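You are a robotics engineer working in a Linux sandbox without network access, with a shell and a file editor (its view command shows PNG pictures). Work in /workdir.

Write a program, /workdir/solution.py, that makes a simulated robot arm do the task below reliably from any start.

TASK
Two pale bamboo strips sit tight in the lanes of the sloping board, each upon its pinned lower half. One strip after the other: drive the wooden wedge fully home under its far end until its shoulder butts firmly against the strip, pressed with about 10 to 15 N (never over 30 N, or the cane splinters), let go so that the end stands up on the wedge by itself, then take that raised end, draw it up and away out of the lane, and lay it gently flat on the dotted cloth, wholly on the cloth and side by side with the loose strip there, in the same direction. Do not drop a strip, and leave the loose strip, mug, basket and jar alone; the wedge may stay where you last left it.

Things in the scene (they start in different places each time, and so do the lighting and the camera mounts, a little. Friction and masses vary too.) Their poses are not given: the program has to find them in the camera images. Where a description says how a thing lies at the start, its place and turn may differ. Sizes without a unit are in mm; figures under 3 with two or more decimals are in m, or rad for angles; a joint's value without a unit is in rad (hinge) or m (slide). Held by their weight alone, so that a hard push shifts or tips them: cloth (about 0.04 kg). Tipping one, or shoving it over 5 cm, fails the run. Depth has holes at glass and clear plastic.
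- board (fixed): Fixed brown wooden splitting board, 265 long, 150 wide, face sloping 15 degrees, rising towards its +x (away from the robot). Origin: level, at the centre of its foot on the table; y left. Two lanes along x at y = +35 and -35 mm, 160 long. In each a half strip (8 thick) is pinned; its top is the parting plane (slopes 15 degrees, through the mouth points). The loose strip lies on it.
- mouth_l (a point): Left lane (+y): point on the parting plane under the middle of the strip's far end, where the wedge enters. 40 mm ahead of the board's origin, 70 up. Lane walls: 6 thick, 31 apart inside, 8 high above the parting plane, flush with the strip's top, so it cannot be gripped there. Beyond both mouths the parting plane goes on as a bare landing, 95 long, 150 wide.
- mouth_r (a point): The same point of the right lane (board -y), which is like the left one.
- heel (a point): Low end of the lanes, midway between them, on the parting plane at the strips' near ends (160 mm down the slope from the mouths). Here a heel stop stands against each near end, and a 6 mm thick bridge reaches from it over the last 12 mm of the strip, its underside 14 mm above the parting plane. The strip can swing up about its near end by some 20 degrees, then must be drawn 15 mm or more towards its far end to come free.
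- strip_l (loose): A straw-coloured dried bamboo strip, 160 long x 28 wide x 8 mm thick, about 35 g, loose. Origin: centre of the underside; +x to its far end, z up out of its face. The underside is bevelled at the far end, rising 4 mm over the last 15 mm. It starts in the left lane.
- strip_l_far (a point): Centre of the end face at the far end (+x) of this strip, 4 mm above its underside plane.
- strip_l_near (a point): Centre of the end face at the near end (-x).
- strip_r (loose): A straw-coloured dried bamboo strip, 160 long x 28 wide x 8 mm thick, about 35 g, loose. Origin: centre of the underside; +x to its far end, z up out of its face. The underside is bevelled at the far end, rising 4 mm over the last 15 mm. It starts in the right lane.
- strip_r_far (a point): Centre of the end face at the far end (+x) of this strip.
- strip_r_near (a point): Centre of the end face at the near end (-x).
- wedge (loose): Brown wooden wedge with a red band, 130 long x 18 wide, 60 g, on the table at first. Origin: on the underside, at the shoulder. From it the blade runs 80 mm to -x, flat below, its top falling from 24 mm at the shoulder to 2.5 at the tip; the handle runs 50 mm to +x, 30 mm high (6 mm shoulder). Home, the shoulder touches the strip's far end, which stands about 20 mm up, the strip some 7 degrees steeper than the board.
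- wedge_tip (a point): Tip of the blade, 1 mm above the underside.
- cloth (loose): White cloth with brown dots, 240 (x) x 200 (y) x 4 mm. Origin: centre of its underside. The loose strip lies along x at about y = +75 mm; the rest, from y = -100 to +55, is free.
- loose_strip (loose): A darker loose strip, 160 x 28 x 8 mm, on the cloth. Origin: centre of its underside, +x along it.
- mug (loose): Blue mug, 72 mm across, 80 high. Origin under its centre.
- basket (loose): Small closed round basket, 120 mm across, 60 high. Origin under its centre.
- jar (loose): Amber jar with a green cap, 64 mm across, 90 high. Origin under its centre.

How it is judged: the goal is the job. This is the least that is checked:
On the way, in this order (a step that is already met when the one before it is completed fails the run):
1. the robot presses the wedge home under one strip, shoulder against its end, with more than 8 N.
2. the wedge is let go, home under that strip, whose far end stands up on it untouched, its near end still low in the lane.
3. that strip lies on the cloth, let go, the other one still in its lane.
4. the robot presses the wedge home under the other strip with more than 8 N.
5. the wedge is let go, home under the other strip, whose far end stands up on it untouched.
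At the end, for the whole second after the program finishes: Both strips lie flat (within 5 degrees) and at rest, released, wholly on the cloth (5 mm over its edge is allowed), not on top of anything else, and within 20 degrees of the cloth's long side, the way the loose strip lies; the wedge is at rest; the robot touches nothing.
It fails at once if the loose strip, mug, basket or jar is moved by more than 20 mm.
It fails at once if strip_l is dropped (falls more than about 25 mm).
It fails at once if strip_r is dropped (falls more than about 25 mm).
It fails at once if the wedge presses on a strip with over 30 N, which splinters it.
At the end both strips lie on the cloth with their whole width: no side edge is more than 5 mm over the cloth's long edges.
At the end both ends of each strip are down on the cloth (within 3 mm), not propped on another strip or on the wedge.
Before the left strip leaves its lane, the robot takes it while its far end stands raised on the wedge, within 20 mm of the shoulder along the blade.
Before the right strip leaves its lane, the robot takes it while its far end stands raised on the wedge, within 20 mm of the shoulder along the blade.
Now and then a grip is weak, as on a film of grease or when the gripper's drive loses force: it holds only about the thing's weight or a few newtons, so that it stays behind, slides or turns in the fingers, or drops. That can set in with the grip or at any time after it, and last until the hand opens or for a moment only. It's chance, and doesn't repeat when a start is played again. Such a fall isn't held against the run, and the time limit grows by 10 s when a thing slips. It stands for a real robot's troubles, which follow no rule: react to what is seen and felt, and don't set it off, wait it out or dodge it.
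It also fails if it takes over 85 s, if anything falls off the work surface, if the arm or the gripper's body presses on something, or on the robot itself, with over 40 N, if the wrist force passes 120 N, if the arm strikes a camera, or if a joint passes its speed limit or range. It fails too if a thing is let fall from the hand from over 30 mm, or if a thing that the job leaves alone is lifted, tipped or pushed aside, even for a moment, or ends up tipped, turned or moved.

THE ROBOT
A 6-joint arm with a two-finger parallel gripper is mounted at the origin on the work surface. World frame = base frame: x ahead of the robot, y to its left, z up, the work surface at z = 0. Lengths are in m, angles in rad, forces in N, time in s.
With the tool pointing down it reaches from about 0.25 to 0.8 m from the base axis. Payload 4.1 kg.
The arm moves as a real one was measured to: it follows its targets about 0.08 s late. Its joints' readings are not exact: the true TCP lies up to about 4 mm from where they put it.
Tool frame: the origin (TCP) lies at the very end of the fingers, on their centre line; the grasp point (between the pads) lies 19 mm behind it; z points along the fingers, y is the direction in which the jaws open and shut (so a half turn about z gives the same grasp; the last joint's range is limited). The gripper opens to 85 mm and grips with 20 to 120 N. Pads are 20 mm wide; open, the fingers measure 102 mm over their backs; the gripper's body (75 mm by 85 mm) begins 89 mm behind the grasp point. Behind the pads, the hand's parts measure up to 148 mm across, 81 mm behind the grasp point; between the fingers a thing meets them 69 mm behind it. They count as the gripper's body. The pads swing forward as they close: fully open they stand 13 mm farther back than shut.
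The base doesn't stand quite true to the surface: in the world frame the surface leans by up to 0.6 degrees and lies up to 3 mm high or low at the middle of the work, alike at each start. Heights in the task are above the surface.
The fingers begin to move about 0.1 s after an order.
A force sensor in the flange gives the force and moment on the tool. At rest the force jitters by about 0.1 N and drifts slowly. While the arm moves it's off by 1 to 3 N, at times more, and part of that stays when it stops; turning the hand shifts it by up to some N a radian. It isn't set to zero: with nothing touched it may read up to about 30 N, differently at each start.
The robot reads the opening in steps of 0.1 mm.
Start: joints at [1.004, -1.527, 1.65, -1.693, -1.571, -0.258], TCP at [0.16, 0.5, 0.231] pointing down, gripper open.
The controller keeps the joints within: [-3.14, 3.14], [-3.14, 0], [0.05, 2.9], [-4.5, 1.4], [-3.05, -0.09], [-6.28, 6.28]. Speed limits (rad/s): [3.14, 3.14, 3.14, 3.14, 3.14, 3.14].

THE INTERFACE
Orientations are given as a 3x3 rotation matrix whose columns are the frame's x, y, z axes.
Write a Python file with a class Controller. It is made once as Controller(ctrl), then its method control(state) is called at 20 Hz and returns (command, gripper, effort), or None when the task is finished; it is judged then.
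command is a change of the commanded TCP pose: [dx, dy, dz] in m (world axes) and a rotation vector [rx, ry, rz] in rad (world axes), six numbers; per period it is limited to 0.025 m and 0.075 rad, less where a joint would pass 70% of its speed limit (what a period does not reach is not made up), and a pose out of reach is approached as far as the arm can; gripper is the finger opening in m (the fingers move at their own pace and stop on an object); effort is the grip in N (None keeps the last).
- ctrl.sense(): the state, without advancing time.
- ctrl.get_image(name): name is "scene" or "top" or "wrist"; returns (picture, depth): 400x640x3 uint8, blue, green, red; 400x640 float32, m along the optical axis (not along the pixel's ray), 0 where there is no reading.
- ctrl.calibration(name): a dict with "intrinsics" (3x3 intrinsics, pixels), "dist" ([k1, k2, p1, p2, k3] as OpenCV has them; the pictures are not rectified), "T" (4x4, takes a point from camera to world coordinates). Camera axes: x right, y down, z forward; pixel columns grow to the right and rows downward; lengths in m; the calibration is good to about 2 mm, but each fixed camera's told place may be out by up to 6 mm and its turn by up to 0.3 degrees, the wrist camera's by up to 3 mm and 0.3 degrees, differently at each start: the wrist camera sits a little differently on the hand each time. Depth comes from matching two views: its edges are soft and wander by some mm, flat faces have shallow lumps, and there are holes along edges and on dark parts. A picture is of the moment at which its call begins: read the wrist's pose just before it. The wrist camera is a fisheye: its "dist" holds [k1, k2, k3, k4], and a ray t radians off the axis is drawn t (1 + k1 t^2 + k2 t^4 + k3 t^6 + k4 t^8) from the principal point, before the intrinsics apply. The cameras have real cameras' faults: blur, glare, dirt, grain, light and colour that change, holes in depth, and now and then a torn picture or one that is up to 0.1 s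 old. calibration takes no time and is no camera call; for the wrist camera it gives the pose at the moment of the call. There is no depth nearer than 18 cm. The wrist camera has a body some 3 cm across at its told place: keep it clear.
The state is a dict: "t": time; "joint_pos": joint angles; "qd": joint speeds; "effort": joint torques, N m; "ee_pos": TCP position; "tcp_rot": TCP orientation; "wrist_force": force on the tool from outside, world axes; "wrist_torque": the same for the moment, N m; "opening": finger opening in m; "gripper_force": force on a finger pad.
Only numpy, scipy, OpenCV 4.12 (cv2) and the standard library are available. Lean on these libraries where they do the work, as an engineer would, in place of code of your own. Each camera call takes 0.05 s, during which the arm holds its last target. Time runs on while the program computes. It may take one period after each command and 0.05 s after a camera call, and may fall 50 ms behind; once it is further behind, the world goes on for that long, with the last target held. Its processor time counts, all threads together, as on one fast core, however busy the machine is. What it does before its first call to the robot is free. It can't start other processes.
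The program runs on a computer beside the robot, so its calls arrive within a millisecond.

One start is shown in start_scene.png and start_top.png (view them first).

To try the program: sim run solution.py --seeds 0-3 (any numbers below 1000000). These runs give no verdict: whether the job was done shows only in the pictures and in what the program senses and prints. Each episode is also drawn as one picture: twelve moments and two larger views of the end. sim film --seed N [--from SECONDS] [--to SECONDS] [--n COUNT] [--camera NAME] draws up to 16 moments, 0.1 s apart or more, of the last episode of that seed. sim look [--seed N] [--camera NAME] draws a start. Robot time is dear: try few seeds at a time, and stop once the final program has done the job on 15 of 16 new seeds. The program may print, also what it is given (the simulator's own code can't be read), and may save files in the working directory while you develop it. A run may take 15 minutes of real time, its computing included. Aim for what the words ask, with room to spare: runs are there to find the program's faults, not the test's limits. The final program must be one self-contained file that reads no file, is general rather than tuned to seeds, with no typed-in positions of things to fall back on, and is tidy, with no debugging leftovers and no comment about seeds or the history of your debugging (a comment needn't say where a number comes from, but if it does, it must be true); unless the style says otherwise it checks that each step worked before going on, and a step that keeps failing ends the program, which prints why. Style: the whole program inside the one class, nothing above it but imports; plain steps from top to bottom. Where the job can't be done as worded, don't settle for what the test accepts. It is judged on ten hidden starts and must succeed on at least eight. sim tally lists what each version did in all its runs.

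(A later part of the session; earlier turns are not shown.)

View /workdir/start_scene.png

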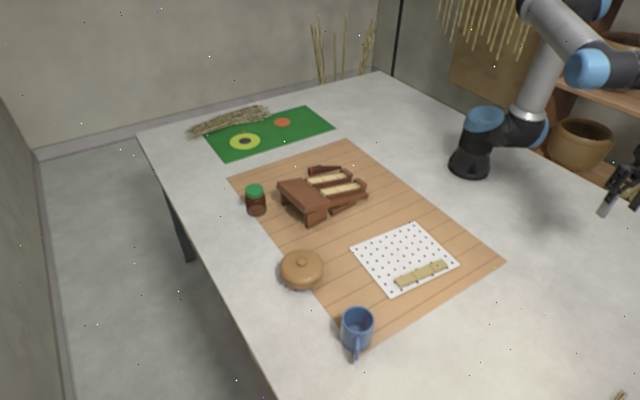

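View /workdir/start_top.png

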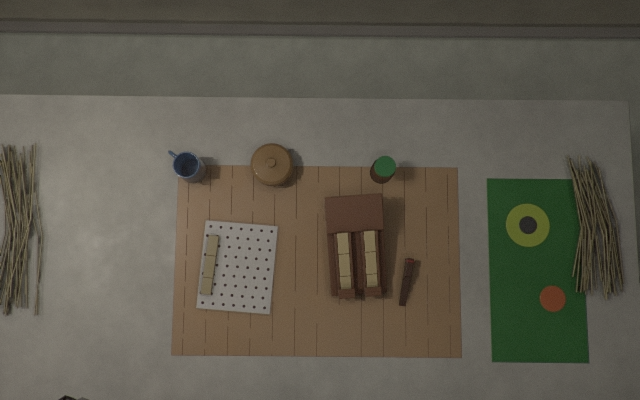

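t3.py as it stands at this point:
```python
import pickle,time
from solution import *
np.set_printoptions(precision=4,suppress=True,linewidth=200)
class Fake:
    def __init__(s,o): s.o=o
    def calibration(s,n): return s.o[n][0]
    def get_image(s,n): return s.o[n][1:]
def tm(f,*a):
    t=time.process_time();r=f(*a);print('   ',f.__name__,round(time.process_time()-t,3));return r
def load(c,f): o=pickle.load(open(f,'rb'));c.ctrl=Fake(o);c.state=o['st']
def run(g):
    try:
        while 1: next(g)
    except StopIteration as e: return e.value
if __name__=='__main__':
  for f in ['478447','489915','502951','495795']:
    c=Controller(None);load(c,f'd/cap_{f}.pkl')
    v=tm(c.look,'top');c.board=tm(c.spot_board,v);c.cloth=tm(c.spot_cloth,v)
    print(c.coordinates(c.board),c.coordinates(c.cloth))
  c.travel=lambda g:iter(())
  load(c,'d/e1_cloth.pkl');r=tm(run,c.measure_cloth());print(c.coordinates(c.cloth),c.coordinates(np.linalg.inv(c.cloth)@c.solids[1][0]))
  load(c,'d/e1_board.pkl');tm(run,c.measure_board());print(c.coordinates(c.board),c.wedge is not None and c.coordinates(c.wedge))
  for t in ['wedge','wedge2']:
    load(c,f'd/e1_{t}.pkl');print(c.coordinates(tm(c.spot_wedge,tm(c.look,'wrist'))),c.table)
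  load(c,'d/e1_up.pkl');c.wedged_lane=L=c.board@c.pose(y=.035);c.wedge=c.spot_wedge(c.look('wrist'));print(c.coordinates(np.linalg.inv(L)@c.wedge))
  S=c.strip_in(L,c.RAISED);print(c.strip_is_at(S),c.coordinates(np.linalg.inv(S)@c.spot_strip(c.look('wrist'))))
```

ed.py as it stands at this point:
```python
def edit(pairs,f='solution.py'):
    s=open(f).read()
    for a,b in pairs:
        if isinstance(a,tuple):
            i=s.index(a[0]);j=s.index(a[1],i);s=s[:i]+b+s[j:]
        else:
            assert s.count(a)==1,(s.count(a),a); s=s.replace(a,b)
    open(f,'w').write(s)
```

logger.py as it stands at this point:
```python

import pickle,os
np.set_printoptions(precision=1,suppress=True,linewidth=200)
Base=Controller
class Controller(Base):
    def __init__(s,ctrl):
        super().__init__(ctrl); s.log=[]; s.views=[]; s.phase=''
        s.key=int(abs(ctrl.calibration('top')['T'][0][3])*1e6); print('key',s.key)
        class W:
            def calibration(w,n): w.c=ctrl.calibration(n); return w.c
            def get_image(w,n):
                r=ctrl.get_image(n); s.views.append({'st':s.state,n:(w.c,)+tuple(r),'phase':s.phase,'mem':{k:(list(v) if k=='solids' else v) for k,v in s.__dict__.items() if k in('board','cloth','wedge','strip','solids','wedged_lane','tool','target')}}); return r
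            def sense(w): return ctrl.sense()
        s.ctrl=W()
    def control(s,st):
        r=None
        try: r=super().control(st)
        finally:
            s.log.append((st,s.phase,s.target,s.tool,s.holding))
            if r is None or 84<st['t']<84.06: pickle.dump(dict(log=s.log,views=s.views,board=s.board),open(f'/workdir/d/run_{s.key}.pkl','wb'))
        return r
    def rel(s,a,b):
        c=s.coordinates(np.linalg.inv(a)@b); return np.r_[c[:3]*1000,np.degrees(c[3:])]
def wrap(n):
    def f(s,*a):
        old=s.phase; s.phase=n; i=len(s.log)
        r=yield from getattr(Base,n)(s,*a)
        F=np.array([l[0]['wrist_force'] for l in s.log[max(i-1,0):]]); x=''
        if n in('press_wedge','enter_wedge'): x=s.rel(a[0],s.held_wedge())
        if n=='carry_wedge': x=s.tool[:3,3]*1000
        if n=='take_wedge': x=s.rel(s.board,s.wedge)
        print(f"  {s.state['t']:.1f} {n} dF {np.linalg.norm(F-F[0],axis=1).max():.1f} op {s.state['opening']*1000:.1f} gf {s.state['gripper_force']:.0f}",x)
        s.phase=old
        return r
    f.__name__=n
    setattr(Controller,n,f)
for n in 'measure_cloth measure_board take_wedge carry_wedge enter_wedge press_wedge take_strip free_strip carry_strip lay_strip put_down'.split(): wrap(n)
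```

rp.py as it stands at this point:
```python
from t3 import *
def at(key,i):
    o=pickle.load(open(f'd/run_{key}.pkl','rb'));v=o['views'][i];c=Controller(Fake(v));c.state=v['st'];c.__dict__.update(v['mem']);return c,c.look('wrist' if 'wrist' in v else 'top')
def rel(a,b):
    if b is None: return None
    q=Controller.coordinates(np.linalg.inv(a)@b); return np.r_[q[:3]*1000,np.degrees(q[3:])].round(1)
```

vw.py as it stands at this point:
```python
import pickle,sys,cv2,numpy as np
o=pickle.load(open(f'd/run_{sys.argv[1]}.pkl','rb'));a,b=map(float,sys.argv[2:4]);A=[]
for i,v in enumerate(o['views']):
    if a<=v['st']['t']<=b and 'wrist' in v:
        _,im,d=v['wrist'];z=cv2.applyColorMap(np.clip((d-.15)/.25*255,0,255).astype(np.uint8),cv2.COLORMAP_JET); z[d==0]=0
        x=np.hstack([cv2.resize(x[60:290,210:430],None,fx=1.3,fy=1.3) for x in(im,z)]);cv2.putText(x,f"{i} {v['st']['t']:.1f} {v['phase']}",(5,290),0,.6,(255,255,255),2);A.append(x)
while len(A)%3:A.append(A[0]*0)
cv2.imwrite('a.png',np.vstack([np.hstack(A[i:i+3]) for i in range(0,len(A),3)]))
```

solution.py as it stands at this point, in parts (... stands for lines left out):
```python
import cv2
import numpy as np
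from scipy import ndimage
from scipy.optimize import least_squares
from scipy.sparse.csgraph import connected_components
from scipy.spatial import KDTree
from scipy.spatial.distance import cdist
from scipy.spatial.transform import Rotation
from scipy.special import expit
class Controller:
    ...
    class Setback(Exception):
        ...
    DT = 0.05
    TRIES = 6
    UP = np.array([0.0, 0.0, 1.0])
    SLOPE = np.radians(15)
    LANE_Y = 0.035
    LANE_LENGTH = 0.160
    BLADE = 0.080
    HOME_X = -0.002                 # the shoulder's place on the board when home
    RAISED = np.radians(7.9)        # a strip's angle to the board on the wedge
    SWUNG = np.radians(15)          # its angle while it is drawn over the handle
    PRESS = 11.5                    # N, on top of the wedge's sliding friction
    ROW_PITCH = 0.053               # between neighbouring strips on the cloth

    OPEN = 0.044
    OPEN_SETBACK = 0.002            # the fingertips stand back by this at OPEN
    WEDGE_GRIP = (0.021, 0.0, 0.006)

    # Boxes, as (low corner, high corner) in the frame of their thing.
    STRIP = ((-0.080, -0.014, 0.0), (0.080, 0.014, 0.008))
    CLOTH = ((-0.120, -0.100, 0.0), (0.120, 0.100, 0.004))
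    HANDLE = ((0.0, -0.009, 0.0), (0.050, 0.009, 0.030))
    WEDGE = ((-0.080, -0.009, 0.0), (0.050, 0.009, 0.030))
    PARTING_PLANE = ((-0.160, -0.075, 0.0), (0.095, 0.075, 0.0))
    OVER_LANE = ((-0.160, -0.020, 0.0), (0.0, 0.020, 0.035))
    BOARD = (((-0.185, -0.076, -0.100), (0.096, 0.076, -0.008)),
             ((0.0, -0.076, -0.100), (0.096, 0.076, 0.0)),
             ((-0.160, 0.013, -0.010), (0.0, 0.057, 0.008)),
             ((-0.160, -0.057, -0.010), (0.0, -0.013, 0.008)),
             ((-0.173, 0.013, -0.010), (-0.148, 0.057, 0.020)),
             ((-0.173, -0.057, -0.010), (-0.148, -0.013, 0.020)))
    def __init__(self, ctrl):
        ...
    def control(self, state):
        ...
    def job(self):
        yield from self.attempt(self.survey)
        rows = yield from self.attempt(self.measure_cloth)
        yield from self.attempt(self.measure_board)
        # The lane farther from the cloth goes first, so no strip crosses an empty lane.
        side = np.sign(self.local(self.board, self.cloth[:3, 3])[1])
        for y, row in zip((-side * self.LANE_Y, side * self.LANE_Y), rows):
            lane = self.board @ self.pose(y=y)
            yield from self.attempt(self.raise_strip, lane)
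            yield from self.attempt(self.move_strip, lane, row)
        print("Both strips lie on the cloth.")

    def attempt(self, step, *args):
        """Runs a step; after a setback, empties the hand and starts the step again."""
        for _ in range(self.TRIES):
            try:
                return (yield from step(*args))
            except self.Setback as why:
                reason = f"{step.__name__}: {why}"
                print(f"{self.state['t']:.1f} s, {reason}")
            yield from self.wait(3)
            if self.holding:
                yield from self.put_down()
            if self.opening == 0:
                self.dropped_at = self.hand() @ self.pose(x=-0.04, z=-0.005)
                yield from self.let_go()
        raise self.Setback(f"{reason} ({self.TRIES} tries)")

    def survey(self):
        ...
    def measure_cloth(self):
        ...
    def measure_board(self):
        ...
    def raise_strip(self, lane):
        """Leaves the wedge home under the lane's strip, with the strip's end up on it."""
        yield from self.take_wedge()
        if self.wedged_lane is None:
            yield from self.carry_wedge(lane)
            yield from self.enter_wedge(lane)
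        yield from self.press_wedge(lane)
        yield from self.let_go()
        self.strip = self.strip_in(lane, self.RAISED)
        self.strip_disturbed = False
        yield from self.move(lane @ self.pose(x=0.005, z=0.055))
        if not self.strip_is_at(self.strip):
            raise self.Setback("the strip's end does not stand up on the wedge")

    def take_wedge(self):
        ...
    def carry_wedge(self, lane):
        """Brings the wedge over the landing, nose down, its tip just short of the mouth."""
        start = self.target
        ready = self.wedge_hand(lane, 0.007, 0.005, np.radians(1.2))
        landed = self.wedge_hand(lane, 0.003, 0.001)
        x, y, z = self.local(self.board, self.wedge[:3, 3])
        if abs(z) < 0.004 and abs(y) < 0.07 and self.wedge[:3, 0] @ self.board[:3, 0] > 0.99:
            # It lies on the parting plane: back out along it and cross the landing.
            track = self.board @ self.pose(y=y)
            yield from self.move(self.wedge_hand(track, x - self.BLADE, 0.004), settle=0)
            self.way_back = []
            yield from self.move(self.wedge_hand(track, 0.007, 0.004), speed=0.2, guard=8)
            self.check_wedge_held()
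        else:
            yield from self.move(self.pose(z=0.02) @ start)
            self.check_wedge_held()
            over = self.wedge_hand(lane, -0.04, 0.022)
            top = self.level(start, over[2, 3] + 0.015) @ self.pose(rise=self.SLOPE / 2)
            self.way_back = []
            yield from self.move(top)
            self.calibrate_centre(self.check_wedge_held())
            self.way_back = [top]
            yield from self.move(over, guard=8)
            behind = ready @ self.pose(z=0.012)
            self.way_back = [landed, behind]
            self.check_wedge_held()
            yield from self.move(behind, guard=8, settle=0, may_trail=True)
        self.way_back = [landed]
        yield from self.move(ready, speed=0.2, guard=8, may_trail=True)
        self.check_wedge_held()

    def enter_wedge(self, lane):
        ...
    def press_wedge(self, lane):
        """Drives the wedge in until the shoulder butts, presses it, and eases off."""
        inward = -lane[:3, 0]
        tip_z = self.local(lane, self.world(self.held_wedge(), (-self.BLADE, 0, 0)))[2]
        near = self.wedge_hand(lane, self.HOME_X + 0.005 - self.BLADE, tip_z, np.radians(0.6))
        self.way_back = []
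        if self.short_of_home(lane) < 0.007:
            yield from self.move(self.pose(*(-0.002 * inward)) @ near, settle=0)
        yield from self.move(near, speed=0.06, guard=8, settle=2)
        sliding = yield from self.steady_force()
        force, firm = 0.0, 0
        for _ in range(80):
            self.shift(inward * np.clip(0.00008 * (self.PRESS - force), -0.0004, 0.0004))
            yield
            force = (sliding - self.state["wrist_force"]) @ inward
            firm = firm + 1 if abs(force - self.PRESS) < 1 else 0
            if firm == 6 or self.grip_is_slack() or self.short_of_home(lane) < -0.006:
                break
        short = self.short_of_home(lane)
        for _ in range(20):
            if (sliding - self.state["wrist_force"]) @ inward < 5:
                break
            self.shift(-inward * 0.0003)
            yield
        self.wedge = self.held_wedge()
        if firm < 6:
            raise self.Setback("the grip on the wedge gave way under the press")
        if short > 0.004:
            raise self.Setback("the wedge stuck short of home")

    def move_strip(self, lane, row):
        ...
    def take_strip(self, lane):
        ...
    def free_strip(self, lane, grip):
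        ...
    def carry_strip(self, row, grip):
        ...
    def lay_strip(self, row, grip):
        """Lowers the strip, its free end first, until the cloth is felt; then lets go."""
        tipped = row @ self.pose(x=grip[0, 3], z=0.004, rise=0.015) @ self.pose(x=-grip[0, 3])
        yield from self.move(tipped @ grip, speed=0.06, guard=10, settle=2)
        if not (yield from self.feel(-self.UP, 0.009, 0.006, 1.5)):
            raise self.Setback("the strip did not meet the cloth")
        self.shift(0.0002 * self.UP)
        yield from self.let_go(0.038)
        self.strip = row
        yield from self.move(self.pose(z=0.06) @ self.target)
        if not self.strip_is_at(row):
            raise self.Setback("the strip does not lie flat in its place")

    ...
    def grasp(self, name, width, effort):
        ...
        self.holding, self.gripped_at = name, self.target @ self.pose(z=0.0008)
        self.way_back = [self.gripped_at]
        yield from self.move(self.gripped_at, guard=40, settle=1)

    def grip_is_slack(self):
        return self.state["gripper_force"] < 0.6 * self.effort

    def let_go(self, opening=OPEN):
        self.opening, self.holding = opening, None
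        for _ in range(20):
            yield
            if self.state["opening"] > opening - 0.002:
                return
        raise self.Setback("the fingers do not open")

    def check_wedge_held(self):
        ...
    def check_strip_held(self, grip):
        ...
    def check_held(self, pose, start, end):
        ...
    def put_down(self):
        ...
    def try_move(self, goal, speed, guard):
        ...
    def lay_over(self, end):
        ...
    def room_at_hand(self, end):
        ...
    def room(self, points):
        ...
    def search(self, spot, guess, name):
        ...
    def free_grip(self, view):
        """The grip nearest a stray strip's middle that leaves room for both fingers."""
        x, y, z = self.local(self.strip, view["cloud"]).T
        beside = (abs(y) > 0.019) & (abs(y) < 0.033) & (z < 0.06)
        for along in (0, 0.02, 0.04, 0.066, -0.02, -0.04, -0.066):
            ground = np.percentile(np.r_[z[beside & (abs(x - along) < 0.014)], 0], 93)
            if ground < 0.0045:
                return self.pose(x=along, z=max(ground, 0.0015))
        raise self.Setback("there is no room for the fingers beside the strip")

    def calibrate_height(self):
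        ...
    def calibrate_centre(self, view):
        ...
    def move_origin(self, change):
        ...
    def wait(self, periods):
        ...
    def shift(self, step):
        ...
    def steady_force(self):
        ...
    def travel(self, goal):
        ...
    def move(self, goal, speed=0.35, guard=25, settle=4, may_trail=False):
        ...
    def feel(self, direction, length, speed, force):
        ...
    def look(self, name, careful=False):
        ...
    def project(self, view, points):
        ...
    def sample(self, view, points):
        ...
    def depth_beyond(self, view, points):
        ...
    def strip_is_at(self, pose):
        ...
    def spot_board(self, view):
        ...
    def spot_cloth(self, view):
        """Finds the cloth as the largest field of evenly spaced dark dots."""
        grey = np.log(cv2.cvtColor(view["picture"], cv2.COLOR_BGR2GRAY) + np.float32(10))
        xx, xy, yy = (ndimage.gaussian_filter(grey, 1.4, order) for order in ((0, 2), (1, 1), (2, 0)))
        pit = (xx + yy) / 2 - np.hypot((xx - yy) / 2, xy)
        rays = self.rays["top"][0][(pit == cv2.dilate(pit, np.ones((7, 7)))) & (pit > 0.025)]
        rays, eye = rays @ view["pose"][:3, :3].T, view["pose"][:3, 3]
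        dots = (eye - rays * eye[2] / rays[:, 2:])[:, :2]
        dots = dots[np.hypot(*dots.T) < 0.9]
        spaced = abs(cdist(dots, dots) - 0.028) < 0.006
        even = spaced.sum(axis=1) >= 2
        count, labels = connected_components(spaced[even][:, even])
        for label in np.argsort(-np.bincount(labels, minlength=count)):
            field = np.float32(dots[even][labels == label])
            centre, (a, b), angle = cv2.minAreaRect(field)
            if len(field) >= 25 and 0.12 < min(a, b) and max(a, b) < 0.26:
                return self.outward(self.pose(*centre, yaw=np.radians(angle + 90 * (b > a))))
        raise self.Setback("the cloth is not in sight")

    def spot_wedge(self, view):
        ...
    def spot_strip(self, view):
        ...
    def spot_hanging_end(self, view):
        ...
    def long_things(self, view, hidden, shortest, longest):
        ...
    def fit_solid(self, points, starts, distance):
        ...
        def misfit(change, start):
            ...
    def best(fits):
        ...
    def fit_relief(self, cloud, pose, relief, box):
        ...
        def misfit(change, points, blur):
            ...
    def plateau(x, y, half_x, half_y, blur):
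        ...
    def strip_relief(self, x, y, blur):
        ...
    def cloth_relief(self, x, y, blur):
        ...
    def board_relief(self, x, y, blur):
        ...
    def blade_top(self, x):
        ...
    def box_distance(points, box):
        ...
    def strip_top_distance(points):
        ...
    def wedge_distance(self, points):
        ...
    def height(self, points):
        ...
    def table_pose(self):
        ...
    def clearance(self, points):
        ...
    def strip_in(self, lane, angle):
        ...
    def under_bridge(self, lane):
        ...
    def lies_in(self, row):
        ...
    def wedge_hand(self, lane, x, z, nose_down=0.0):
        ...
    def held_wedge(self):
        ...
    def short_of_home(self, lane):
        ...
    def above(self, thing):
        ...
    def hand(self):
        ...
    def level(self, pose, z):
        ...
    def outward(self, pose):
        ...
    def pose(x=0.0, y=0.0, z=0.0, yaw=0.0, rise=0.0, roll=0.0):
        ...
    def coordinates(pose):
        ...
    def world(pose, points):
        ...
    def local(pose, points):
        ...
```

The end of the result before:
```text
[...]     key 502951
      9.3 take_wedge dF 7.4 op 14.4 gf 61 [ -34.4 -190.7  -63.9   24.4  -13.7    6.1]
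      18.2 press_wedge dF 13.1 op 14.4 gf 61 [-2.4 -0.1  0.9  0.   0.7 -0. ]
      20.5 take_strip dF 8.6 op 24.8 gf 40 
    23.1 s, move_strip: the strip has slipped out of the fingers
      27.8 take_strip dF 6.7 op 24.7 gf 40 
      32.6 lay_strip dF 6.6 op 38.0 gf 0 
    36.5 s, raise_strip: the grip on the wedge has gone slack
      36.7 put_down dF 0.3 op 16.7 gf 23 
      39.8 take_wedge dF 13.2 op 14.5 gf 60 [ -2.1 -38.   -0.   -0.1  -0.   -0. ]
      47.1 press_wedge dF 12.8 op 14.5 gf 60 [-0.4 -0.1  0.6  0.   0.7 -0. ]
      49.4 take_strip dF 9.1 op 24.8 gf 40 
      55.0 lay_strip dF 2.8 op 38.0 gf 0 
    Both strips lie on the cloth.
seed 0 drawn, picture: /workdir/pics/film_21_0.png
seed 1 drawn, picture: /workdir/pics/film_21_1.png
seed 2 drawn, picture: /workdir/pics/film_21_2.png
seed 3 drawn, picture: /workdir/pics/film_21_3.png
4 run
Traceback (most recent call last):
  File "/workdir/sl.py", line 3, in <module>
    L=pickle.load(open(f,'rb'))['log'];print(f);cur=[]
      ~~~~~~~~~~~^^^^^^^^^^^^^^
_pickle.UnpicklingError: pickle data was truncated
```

```bash
cd /workdir; rm d/run_*; sim film --seed 1 --from 48.6 --to 54 --n 12; python3 -c "
import cv2,numpy as np
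cv2.imwrite('a.png',np.vstack([cv2.imread(f'pics/film_21_{i}.png')[675:] for i in range(4)]))"; ls -t pics | head -1
```

View /workdir/a.png

View /workdir/pics/part_3_1.png

```text
picture: /workdir/pics/part_3_1.png
part_3_1.png
```

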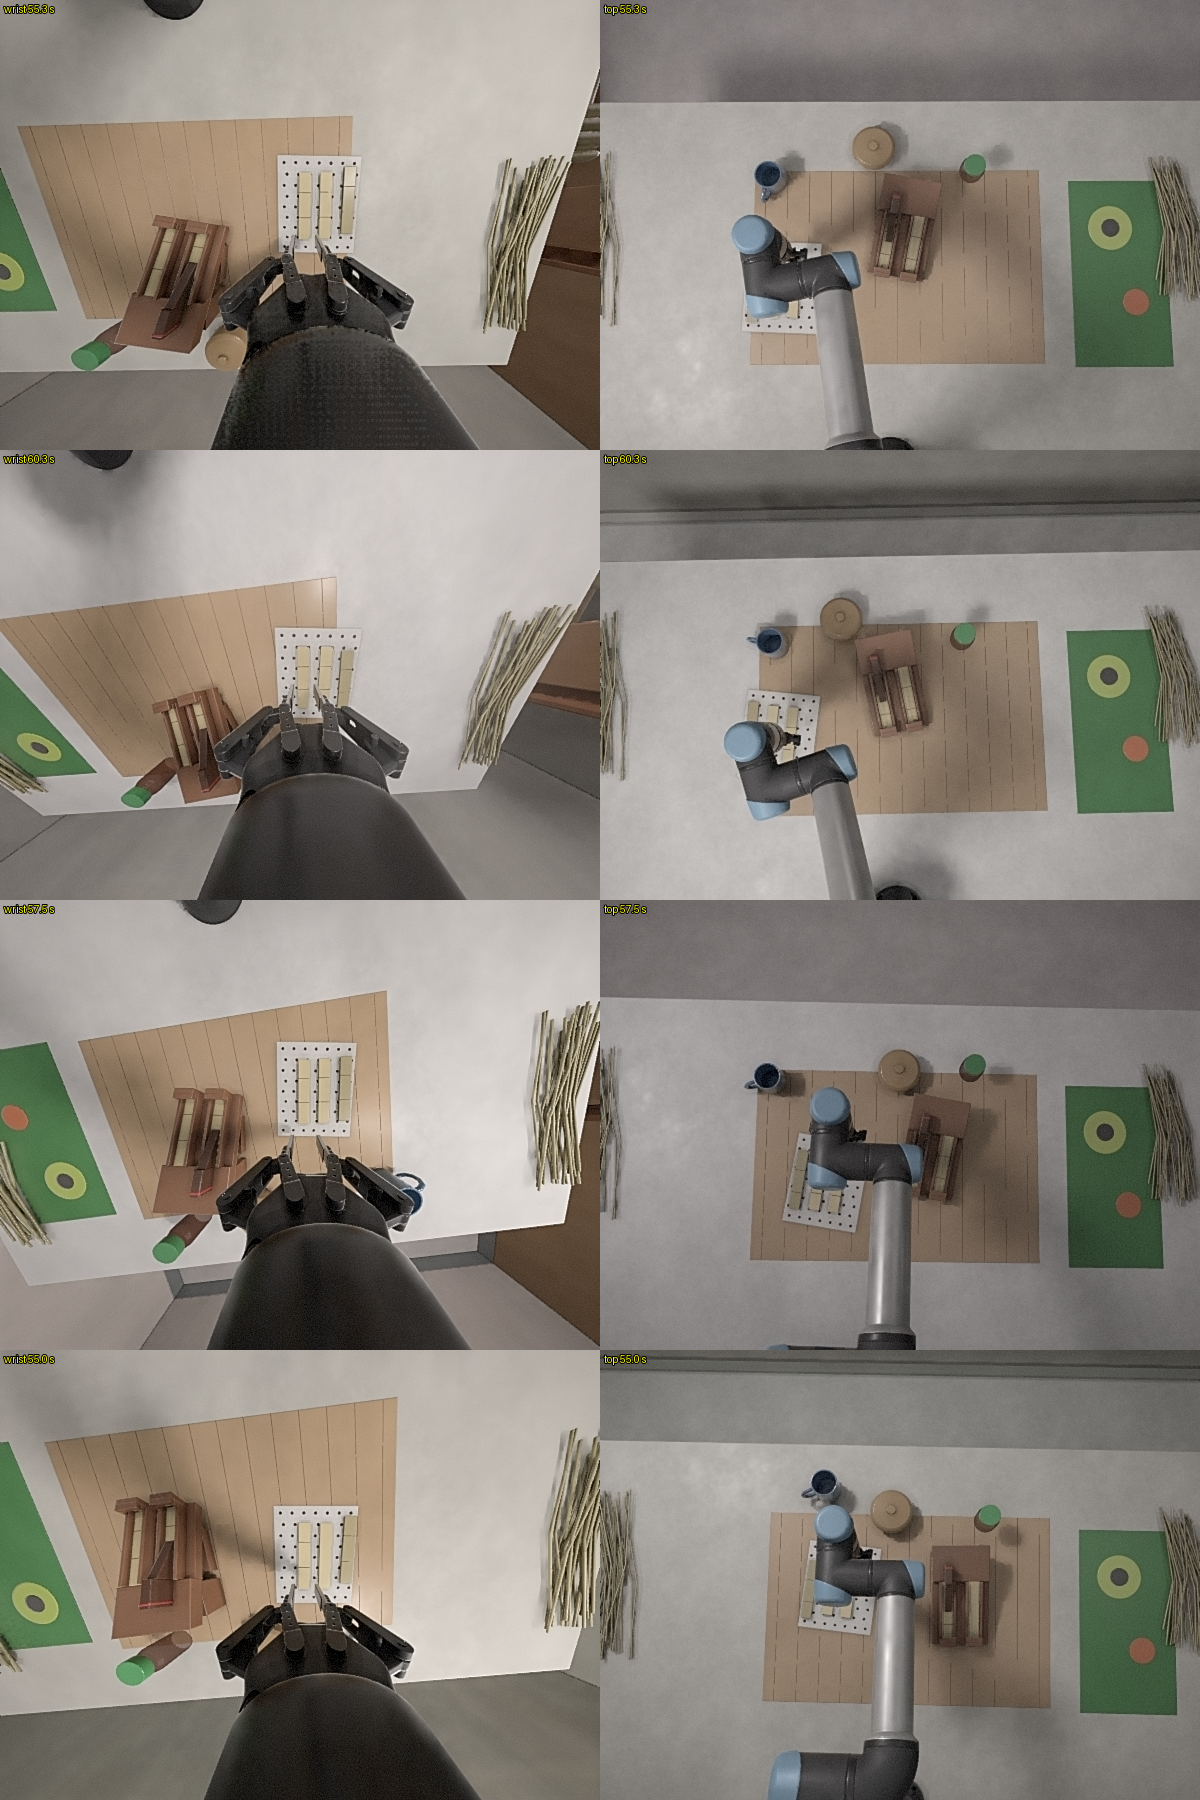

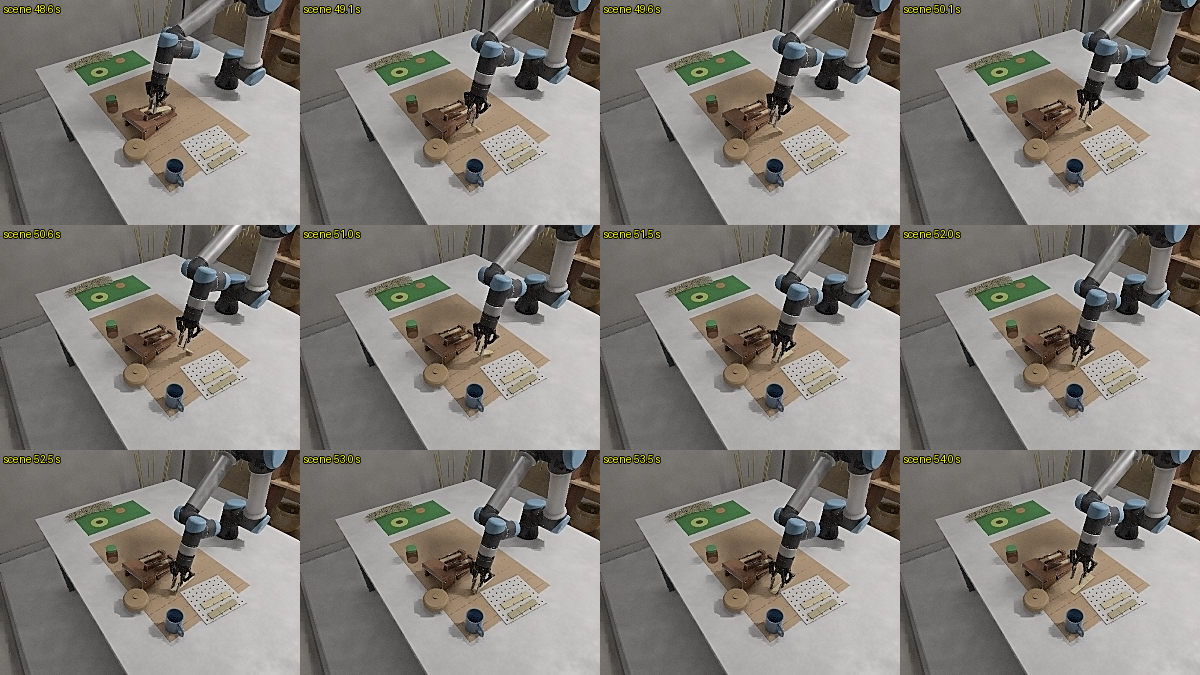

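```bash
cd /workdir; mkdir -p lk; for s in $(seq 11 70); do p=$(sim look --seed $s --camera top | cut -d' ' -f2); cp $p lk/$s.png; done
cat > t4.py <<'E'
from t3 import *
import re
src=open('solution.py').read()
c=Controller(None);load(c,'d/cap_489915.pkl');v=c.look('top');A=[]
for th in ['0.012','0.018','0.025','0.035','0.05']:
    g={};exec(src.replace('pit > 0.025','pit > '+th),g);bad=[]
    for s in range(11,71):
        v['picture']=im=cv2.imread(f'lk/{s}.png')
        try: T=g['Controller'].spot_cloth(c,v)
        except Exception as e: bad.append(s);T=None
        if th=='0.025':
            im=im.copy()
            if T is not None: cv2.polylines(im,[c.project(v,c.world(T,[(-.12,-.1,0),(.12,-.1,0),(.12,.1,0),(-.12,.1,0)])).T[:,::-1].astype(np.int32)],True,(0,0,255))
            x=im[115:365,140:490].copy();cv2.putText(x,str(s),(3,18),0,.7,(0,255,255),2);A.append(x)
    print(th,bad)
for n,B in(('a',A[:30]),('b',A[30:])): cv2.imwrite(n+'.png',np.vstack([np.hstack(B[i:i+5]) for i in range(0,30,5)]))
E
python3 t4.py
```

View /workdir/a.png

View /workdir/b.png

```text
0.012 [14, 22, 33, 34, 36, 44, 61, 63]
0.018 [22, 61]
0.025 [61]
0.035 []
0.05 []
```

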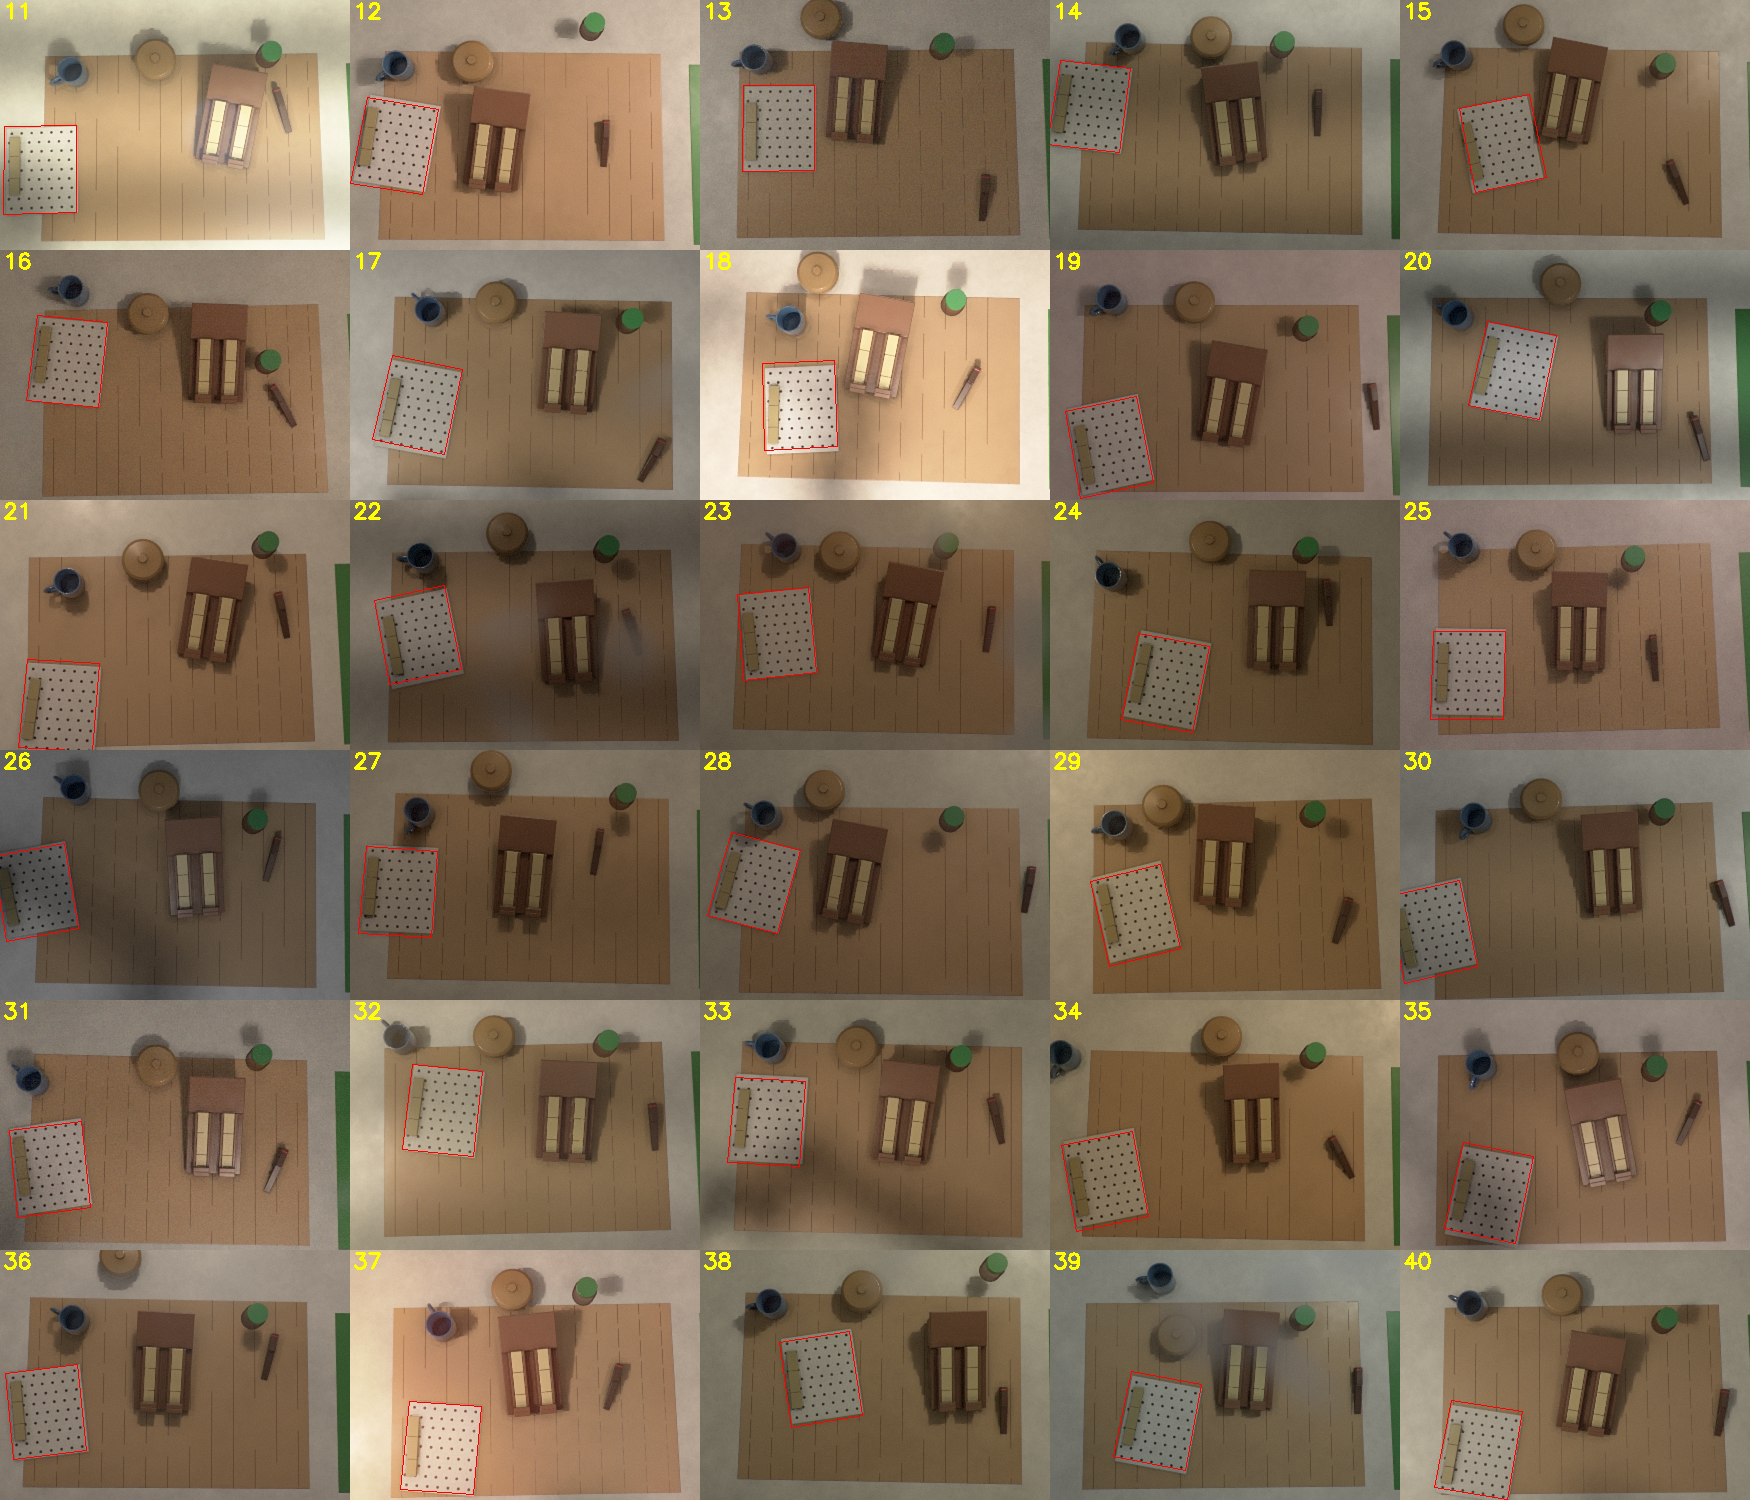

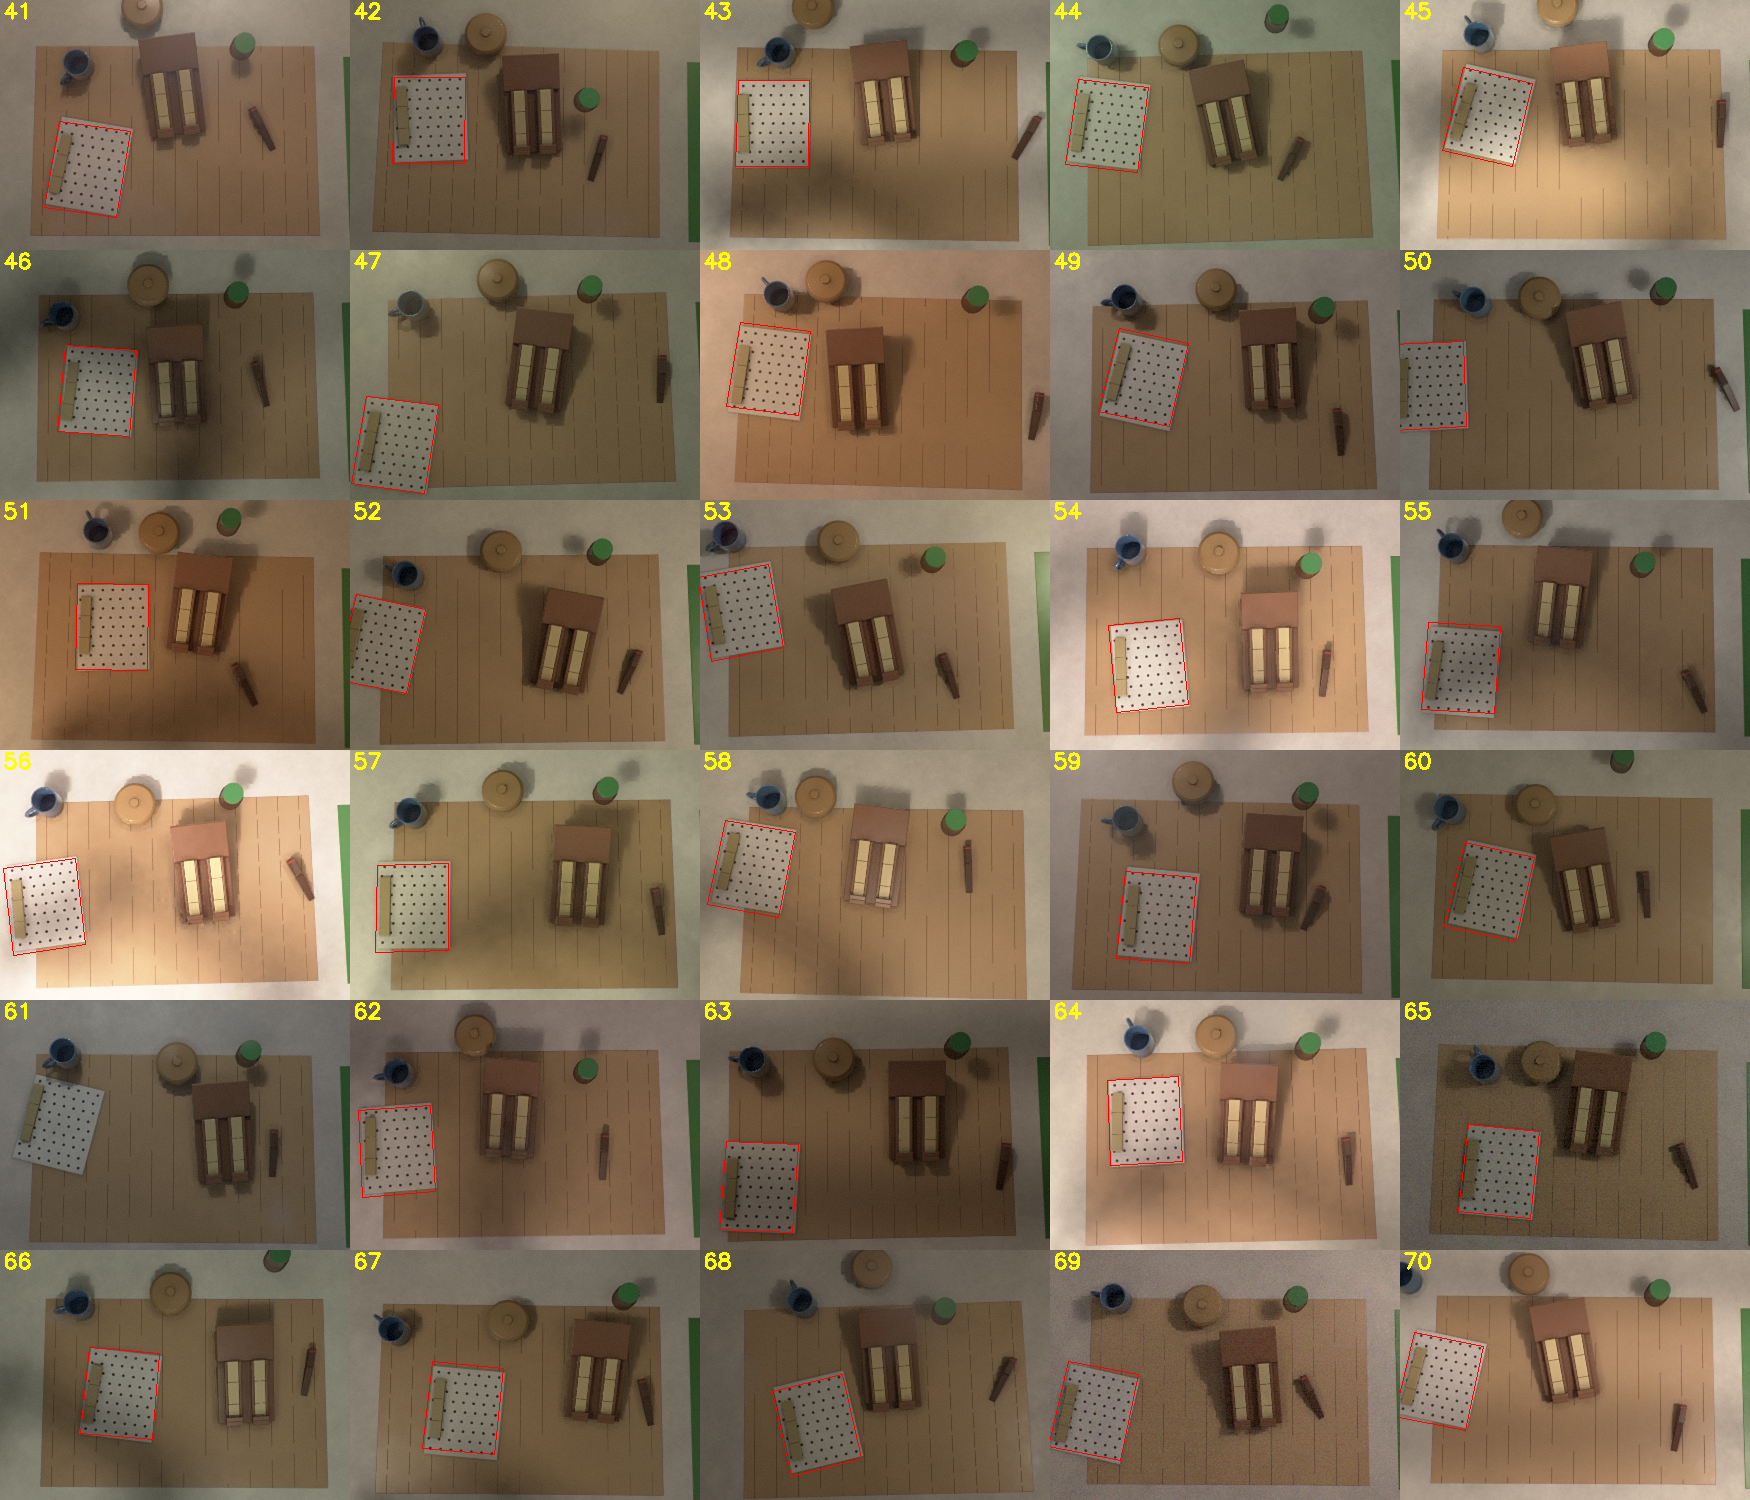

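```bash
cd /workdir; python3 - <<'E'
from ed import edit
edit([
(('        rays = self.rays["top"][0][(pit','        raise self.Setback("the cloth is not in sight")'),'''        peaks = pit == cv2.dilate(pit, np.ones((7, 7)))
        rays, eye = self.rays["top"][0][peaks] @ view["pose"][:3, :3].T, view["pose"][:3, 3]
        spots = (eye - rays * eye[2] / rays[:, 2:])[:, :2]
        for contrast in (0.05, 0.035, 0.025, 0.015):
            dots = spots[(pit[peaks] > contrast) & (np.hypot(*spots.T) < 0.9)]
            spaced = abs(cdist(dots, dots) - 0.028) < 0.006
            even = spaced.sum(axis=1) >= 2
            labels = connected_components(spaced & np.outer(even, even))[1]
            for label in np.flatnonzero(np.bincount(labels) >= 30):
                centre, (a, b), angle = cv2.minAreaRect(np.float32(dots[labels == label]))
                if 0.13 < min(a, b) < 0.19 < max(a, b) < 0.25:
                    return self.outward(self.pose(*centre, yaw=np.radians(angle + 90 * (b > a))))
'''),
("OPEN = 0.044","OPEN = 0.040"),("OPEN_SETBACK = 0.002 ","OPEN_SETBACK = 0.0015"),
("self.let_go(0.038)","self.let_go()"),("def let_go(self, opening=OPEN):","def let_go(self):"),
("self.holding = opening, None","self.holding = self.OPEN, None"),("> opening - 0.002","> self.OPEN - 0.002"),
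("(abs(y) > 0.019) & (abs(y) < 0.033)","(abs(y) > 0.018) & (abs(y) < 0.031)"),
("over = self.wedge_hand(lane, -0.04, 0.022)","# High enough for the tip to clear the jar, which may stand on the way.\n            over = self.wedge_hand(lane, -0.04, 0.045, -self.SLOPE / 2)"),
("over[2, 3] + 0.015","over[2, 3] + 0.008"),
("if short > 0.004:","if short > 0.005:"),
('''        print("Both strips''','''        if not all(self.strip_is_at(pose) for pose, _ in self.solids[-2:]):
            raise self.Setback("a strip no longer lies where it was laid")
        print("Both strips'''),
])
edit([("s.views.append({'st':s.state,n:(w.c,)+tuple(r)","s.views.append({'st':s.state,n:(w.c,cv2.imencode('.jpg',r[0])[1],cv2.imencode('.png',(r[1]*1e4).clip(0,65000).astype(np.uint16))[1])")],'logger.py')
edit([("v=o['views'][i];","v=o['views'][i];n='wrist' if 'wrist' in v else 'top';v[n]=(v[n][0],cv2.imdecode(v[n][1],1),cv2.imdecode(v[n][2],-1).astype(np.float32)/1e4);")],'rp.py')
edit([("_,im,d=v['wrist'];","_,im,d=v['wrist'];im=cv2.imdecode(im,1);d=cv2.imdecode(d,-1)/1e4;")],'vw.py')
E
python3 - <<'E'
from t3 import *
c=Controller(None);load(c,'d/cap_489915.pkl');v=c.look('top')
g={};exec(open('solution.py').read().replace('(0.05, 0.035, 0.025, 0.015)','(0.032,)'),g);D=[]
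for s in range(11,71):
    v['picture']=cv2.imread(f'lk/{s}.png');D.append(c.coordinates(c.spot_cloth(v))-c.coordinates(g['Controller'].spot_cloth(c,v)))
print(np.abs(D).max(0))
v['picture']*=0
try:c.spot_cloth(v)
except c.Setback as e:print(e)
E
cat solution.py logger.py > dev.py; sim run dev.py --seeds 11,15,16,26 | grep -v -E "measure_|enter_w|free_s"
```

```text
seed 11: ran (49.81 s, 0.16 s of it while the program computed)
  peaks (forces smoothed over 0.04 s; joint_speed as a share of its limit): {'wrist_N': 14.12, 'joint_speed': 0.59}
  printed:
    key 485487
      9.5 take_wedge dF 6.0 op 14.5 gf 60 [   4.4 -136.4  -73.2   27.1  -13.6    6.8]
      12.6 carry_wedge dF 3.0 op 14.5 gf 60 [0.  0.2 1.2]
      17.9 press_wedge dF 12.6 op 14.5 gf 60 [-1.2 -0.1  1.7  0.   0.7 -0. ]
      20.2 take_strip dF 7.2 op 24.8 gf 41 
      25.3 carry_strip dF 2.4 op 24.8 gf 41 
      27.5 lay_strip dF 4.2 op 40.0 gf 0 
      32.1 take_wedge dF 7.6 op 14.6 gf 59 [ -0.8 -35.3   0.    0.1  -0.   -0. ]
      34.0 carry_wedge dF 2.5 op 14.6 gf 59 [0.  0.2 1.2]
      39.3 press_wedge dF 12.3 op 14.6 gf 60 [ 0.1 -0.1  0.2  0.   0.7 -0. ]
      41.6 take_strip dF 7.7 op 24.8 gf 41 
      46.3 carry_strip dF 3.5 op 24.8 gf 41 
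      48.4 lay_strip dF 3.5 op 40.0 gf 0 
    Both strips lie on the cloth.
seed 15: ran (48.7 s, 0.15 s of it while the program computed)
  peaks (forces smoothed over 0.04 s; joint_speed as a share of its limit): {'wrist_N': 15.27, 'joint_speed': 0.63}
  printed:
    key 485905
      9.8 take_wedge dF 12.7 op 14.5 gf 60 [-222.6 -327.8  -11.2   32.3  -12.7    7.9]
      13.9 carry_wedge dF 2.6 op 14.5 gf 60 [ 0.   2.8 -2.3]
      19.4 press_wedge dF 13.4 op 14.5 gf 60 [-1.6 -0.1  1.1 -0.   0.8 -0. ]
      21.8 take_strip dF 5.9 op 24.8 gf 41 
      25.5 carry_strip dF 2.6 op 24.8 gf 41 
      27.6 lay_strip dF 4.0 op 40.0 gf 0 
      31.2 take_wedge dF 5.5 op 14.6 gf 60 [ -0.9 -37.7   0.   -0.7  -0.   -0. ]
      33.1 carry_wedge dF 1.7 op 14.6 gf 59 [ 0.   2.8 -2.3]
      38.5 press_wedge dF 13.0 op 14.6 gf 60 [-0.1 -0.2  0.6 -0.   0.8 -0. ]
      40.8 take_strip dF 7.2 op 24.8 gf 41 
    44.0 s, move_strip: the grip on the strip has gone slack
      45.9 put_down dF 3.0 op 26.3 gf 24 
    Both strips lie on the cloth.
seed 16: ran (72.96 s, 0.06 s of it while the program computed)
  peaks (forces smoothed over 0.04 s; joint_speed as a share of its limit): {'wrist_N': 23.96, 'joint_speed': 0.61}
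  printed:
    key 489372
      9.4 take_wedge dF 5.1 op 14.5 gf 60 [-169.  -178.1  -25.7   32.   -13.     7.9]
      12.9 carry_wedge dF 3.0 op 14.5 gf 60 [ 0.   0.5 -1.6]
      18.1 press_wedge dF 12.7 op 14.5 gf 60 [-1.3 -0.1  1.8  0.   0.8 -0. ]
      20.4 take_strip dF 4.8 op 25.1 gf 38 
    20.5 s, move_strip: the grip on the strip has gone slack
      20.8 put_down dF 0.5 op 26.7 gf 18 
      23.6 take_strip dF 6.5 op 24.7 gf 41 
      27.9 carry_strip dF 2.3 op 24.7 gf 41 
      29.9 lay_strip dF 3.6 op 40.0 gf 0 
      34.1 take_wedge dF 6.5 op 14.6 gf 59 [ -1.1 -36.8   0.   -0.4  -0.    0. ]
      36.0 carry_wedge dF 2.4 op 14.0 gf 65 [ 0.   0.5 -1.6]
      40.5 press_wedge dF 12.5 op 14.0 gf 66 [-0.  -0.1  5.9  0.   0.8 -0. ]
      42.8 take_strip dF 8.0 op 24.8 gf 41 
    43.6 s, move_strip: the grip on the strip has gone slack
      45.5 put_down dF 1.4 op 27.5 gf 6 
      49.3 take_strip dF 28.5 op 24.7 gf 40 
    49.6 s, move_strip: the hand met something on its way
      50.8 put_down dF 12.6 op 24.6 gf 42 
      54.7 take_strip dF 31.0 op 24.7 gf 40 
    55.0 s, move_strip: the hand met something on its way
      55.9 put_down dF 11.3 op 24.6 gf 41 
      59.8 take_strip dF 25.6 op 24.7 gf 39 
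    60.5 s, move_strip: the strip has slid or turned in the fingers
      62.0 put_down dF 14.5 op 24.4 gf 41 
      65.7 take_strip dF 5.2 op 24.7 gf 41 
      69.5 carry_strip dF 2.8 op 24.7 gf 41 
      71.5 lay_strip dF 3.0 op 40.0 gf 0 
    Both strips lie on the cloth.
seed 26: ran (49.38 s, 0.18 s of it while the program computed)
  peaks (forces smoothed over 0.04 s; joint_speed as a share of its limit): {'wrist_N': 14.44, 'joint_speed': 0.59}
  printed:
    key 515042
      9.9 take_wedge dF 7.3 op 14.5 gf 60 [ -31.2 -225.3  -64.8  -18.4  -14.3   -4.9]
      13.3 carry_wedge dF 2.7 op 14.5 gf 60 [ 0.   0.5 -1.8]
      18.8 press_wedge dF 12.8 op 14.5 gf 60 [-2.2 -0.1  1.4  0.   0.7 -0. ]
      21.1 take_strip dF 6.7 op 24.8 gf 41 
      25.6 carry_strip dF 2.9 op 24.8 gf 41 
      27.7 lay_strip dF 4.4 op 40.0 gf 0 
      32.0 take_wedge dF 6.6 op 14.6 gf 59 [ -2.4 -37.3   0.   -0.4  -0.    0. ]
      34.0 carry_wedge dF 2.2 op 14.6 gf 59 [ 0.   0.5 -1.8]
      39.4 press_wedge dF 12.9 op 14.6 gf 59 [-1.9 -0.1  0.9  0.   0.8 -0. ]
      41.7 take_strip dF 6.9 op 24.8 gf 41 
      45.7 carry_strip dF 2.9 op 24.8 gf 41 
      47.9 lay_strip dF 4.0 op 40.0 gf 0 
    Both strips lie on the cloth.
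seed 11 drawn, picture: /workdir/pics/film_25_11.png
seed 15 drawn, picture: /workdir/pics/film_25_15.png
seed 16 drawn, picture: /workdir/pics/film_25_16.png
seed 26 drawn, picture: /workdir/pics/film_25_26.png
4 run
Traceback (most recent call last):
  File "<stdin>", line 5, in <module>
  File "<string>", line 673, in spot_cloth
solution.Controller.Setback: the cloth is not in sight
```

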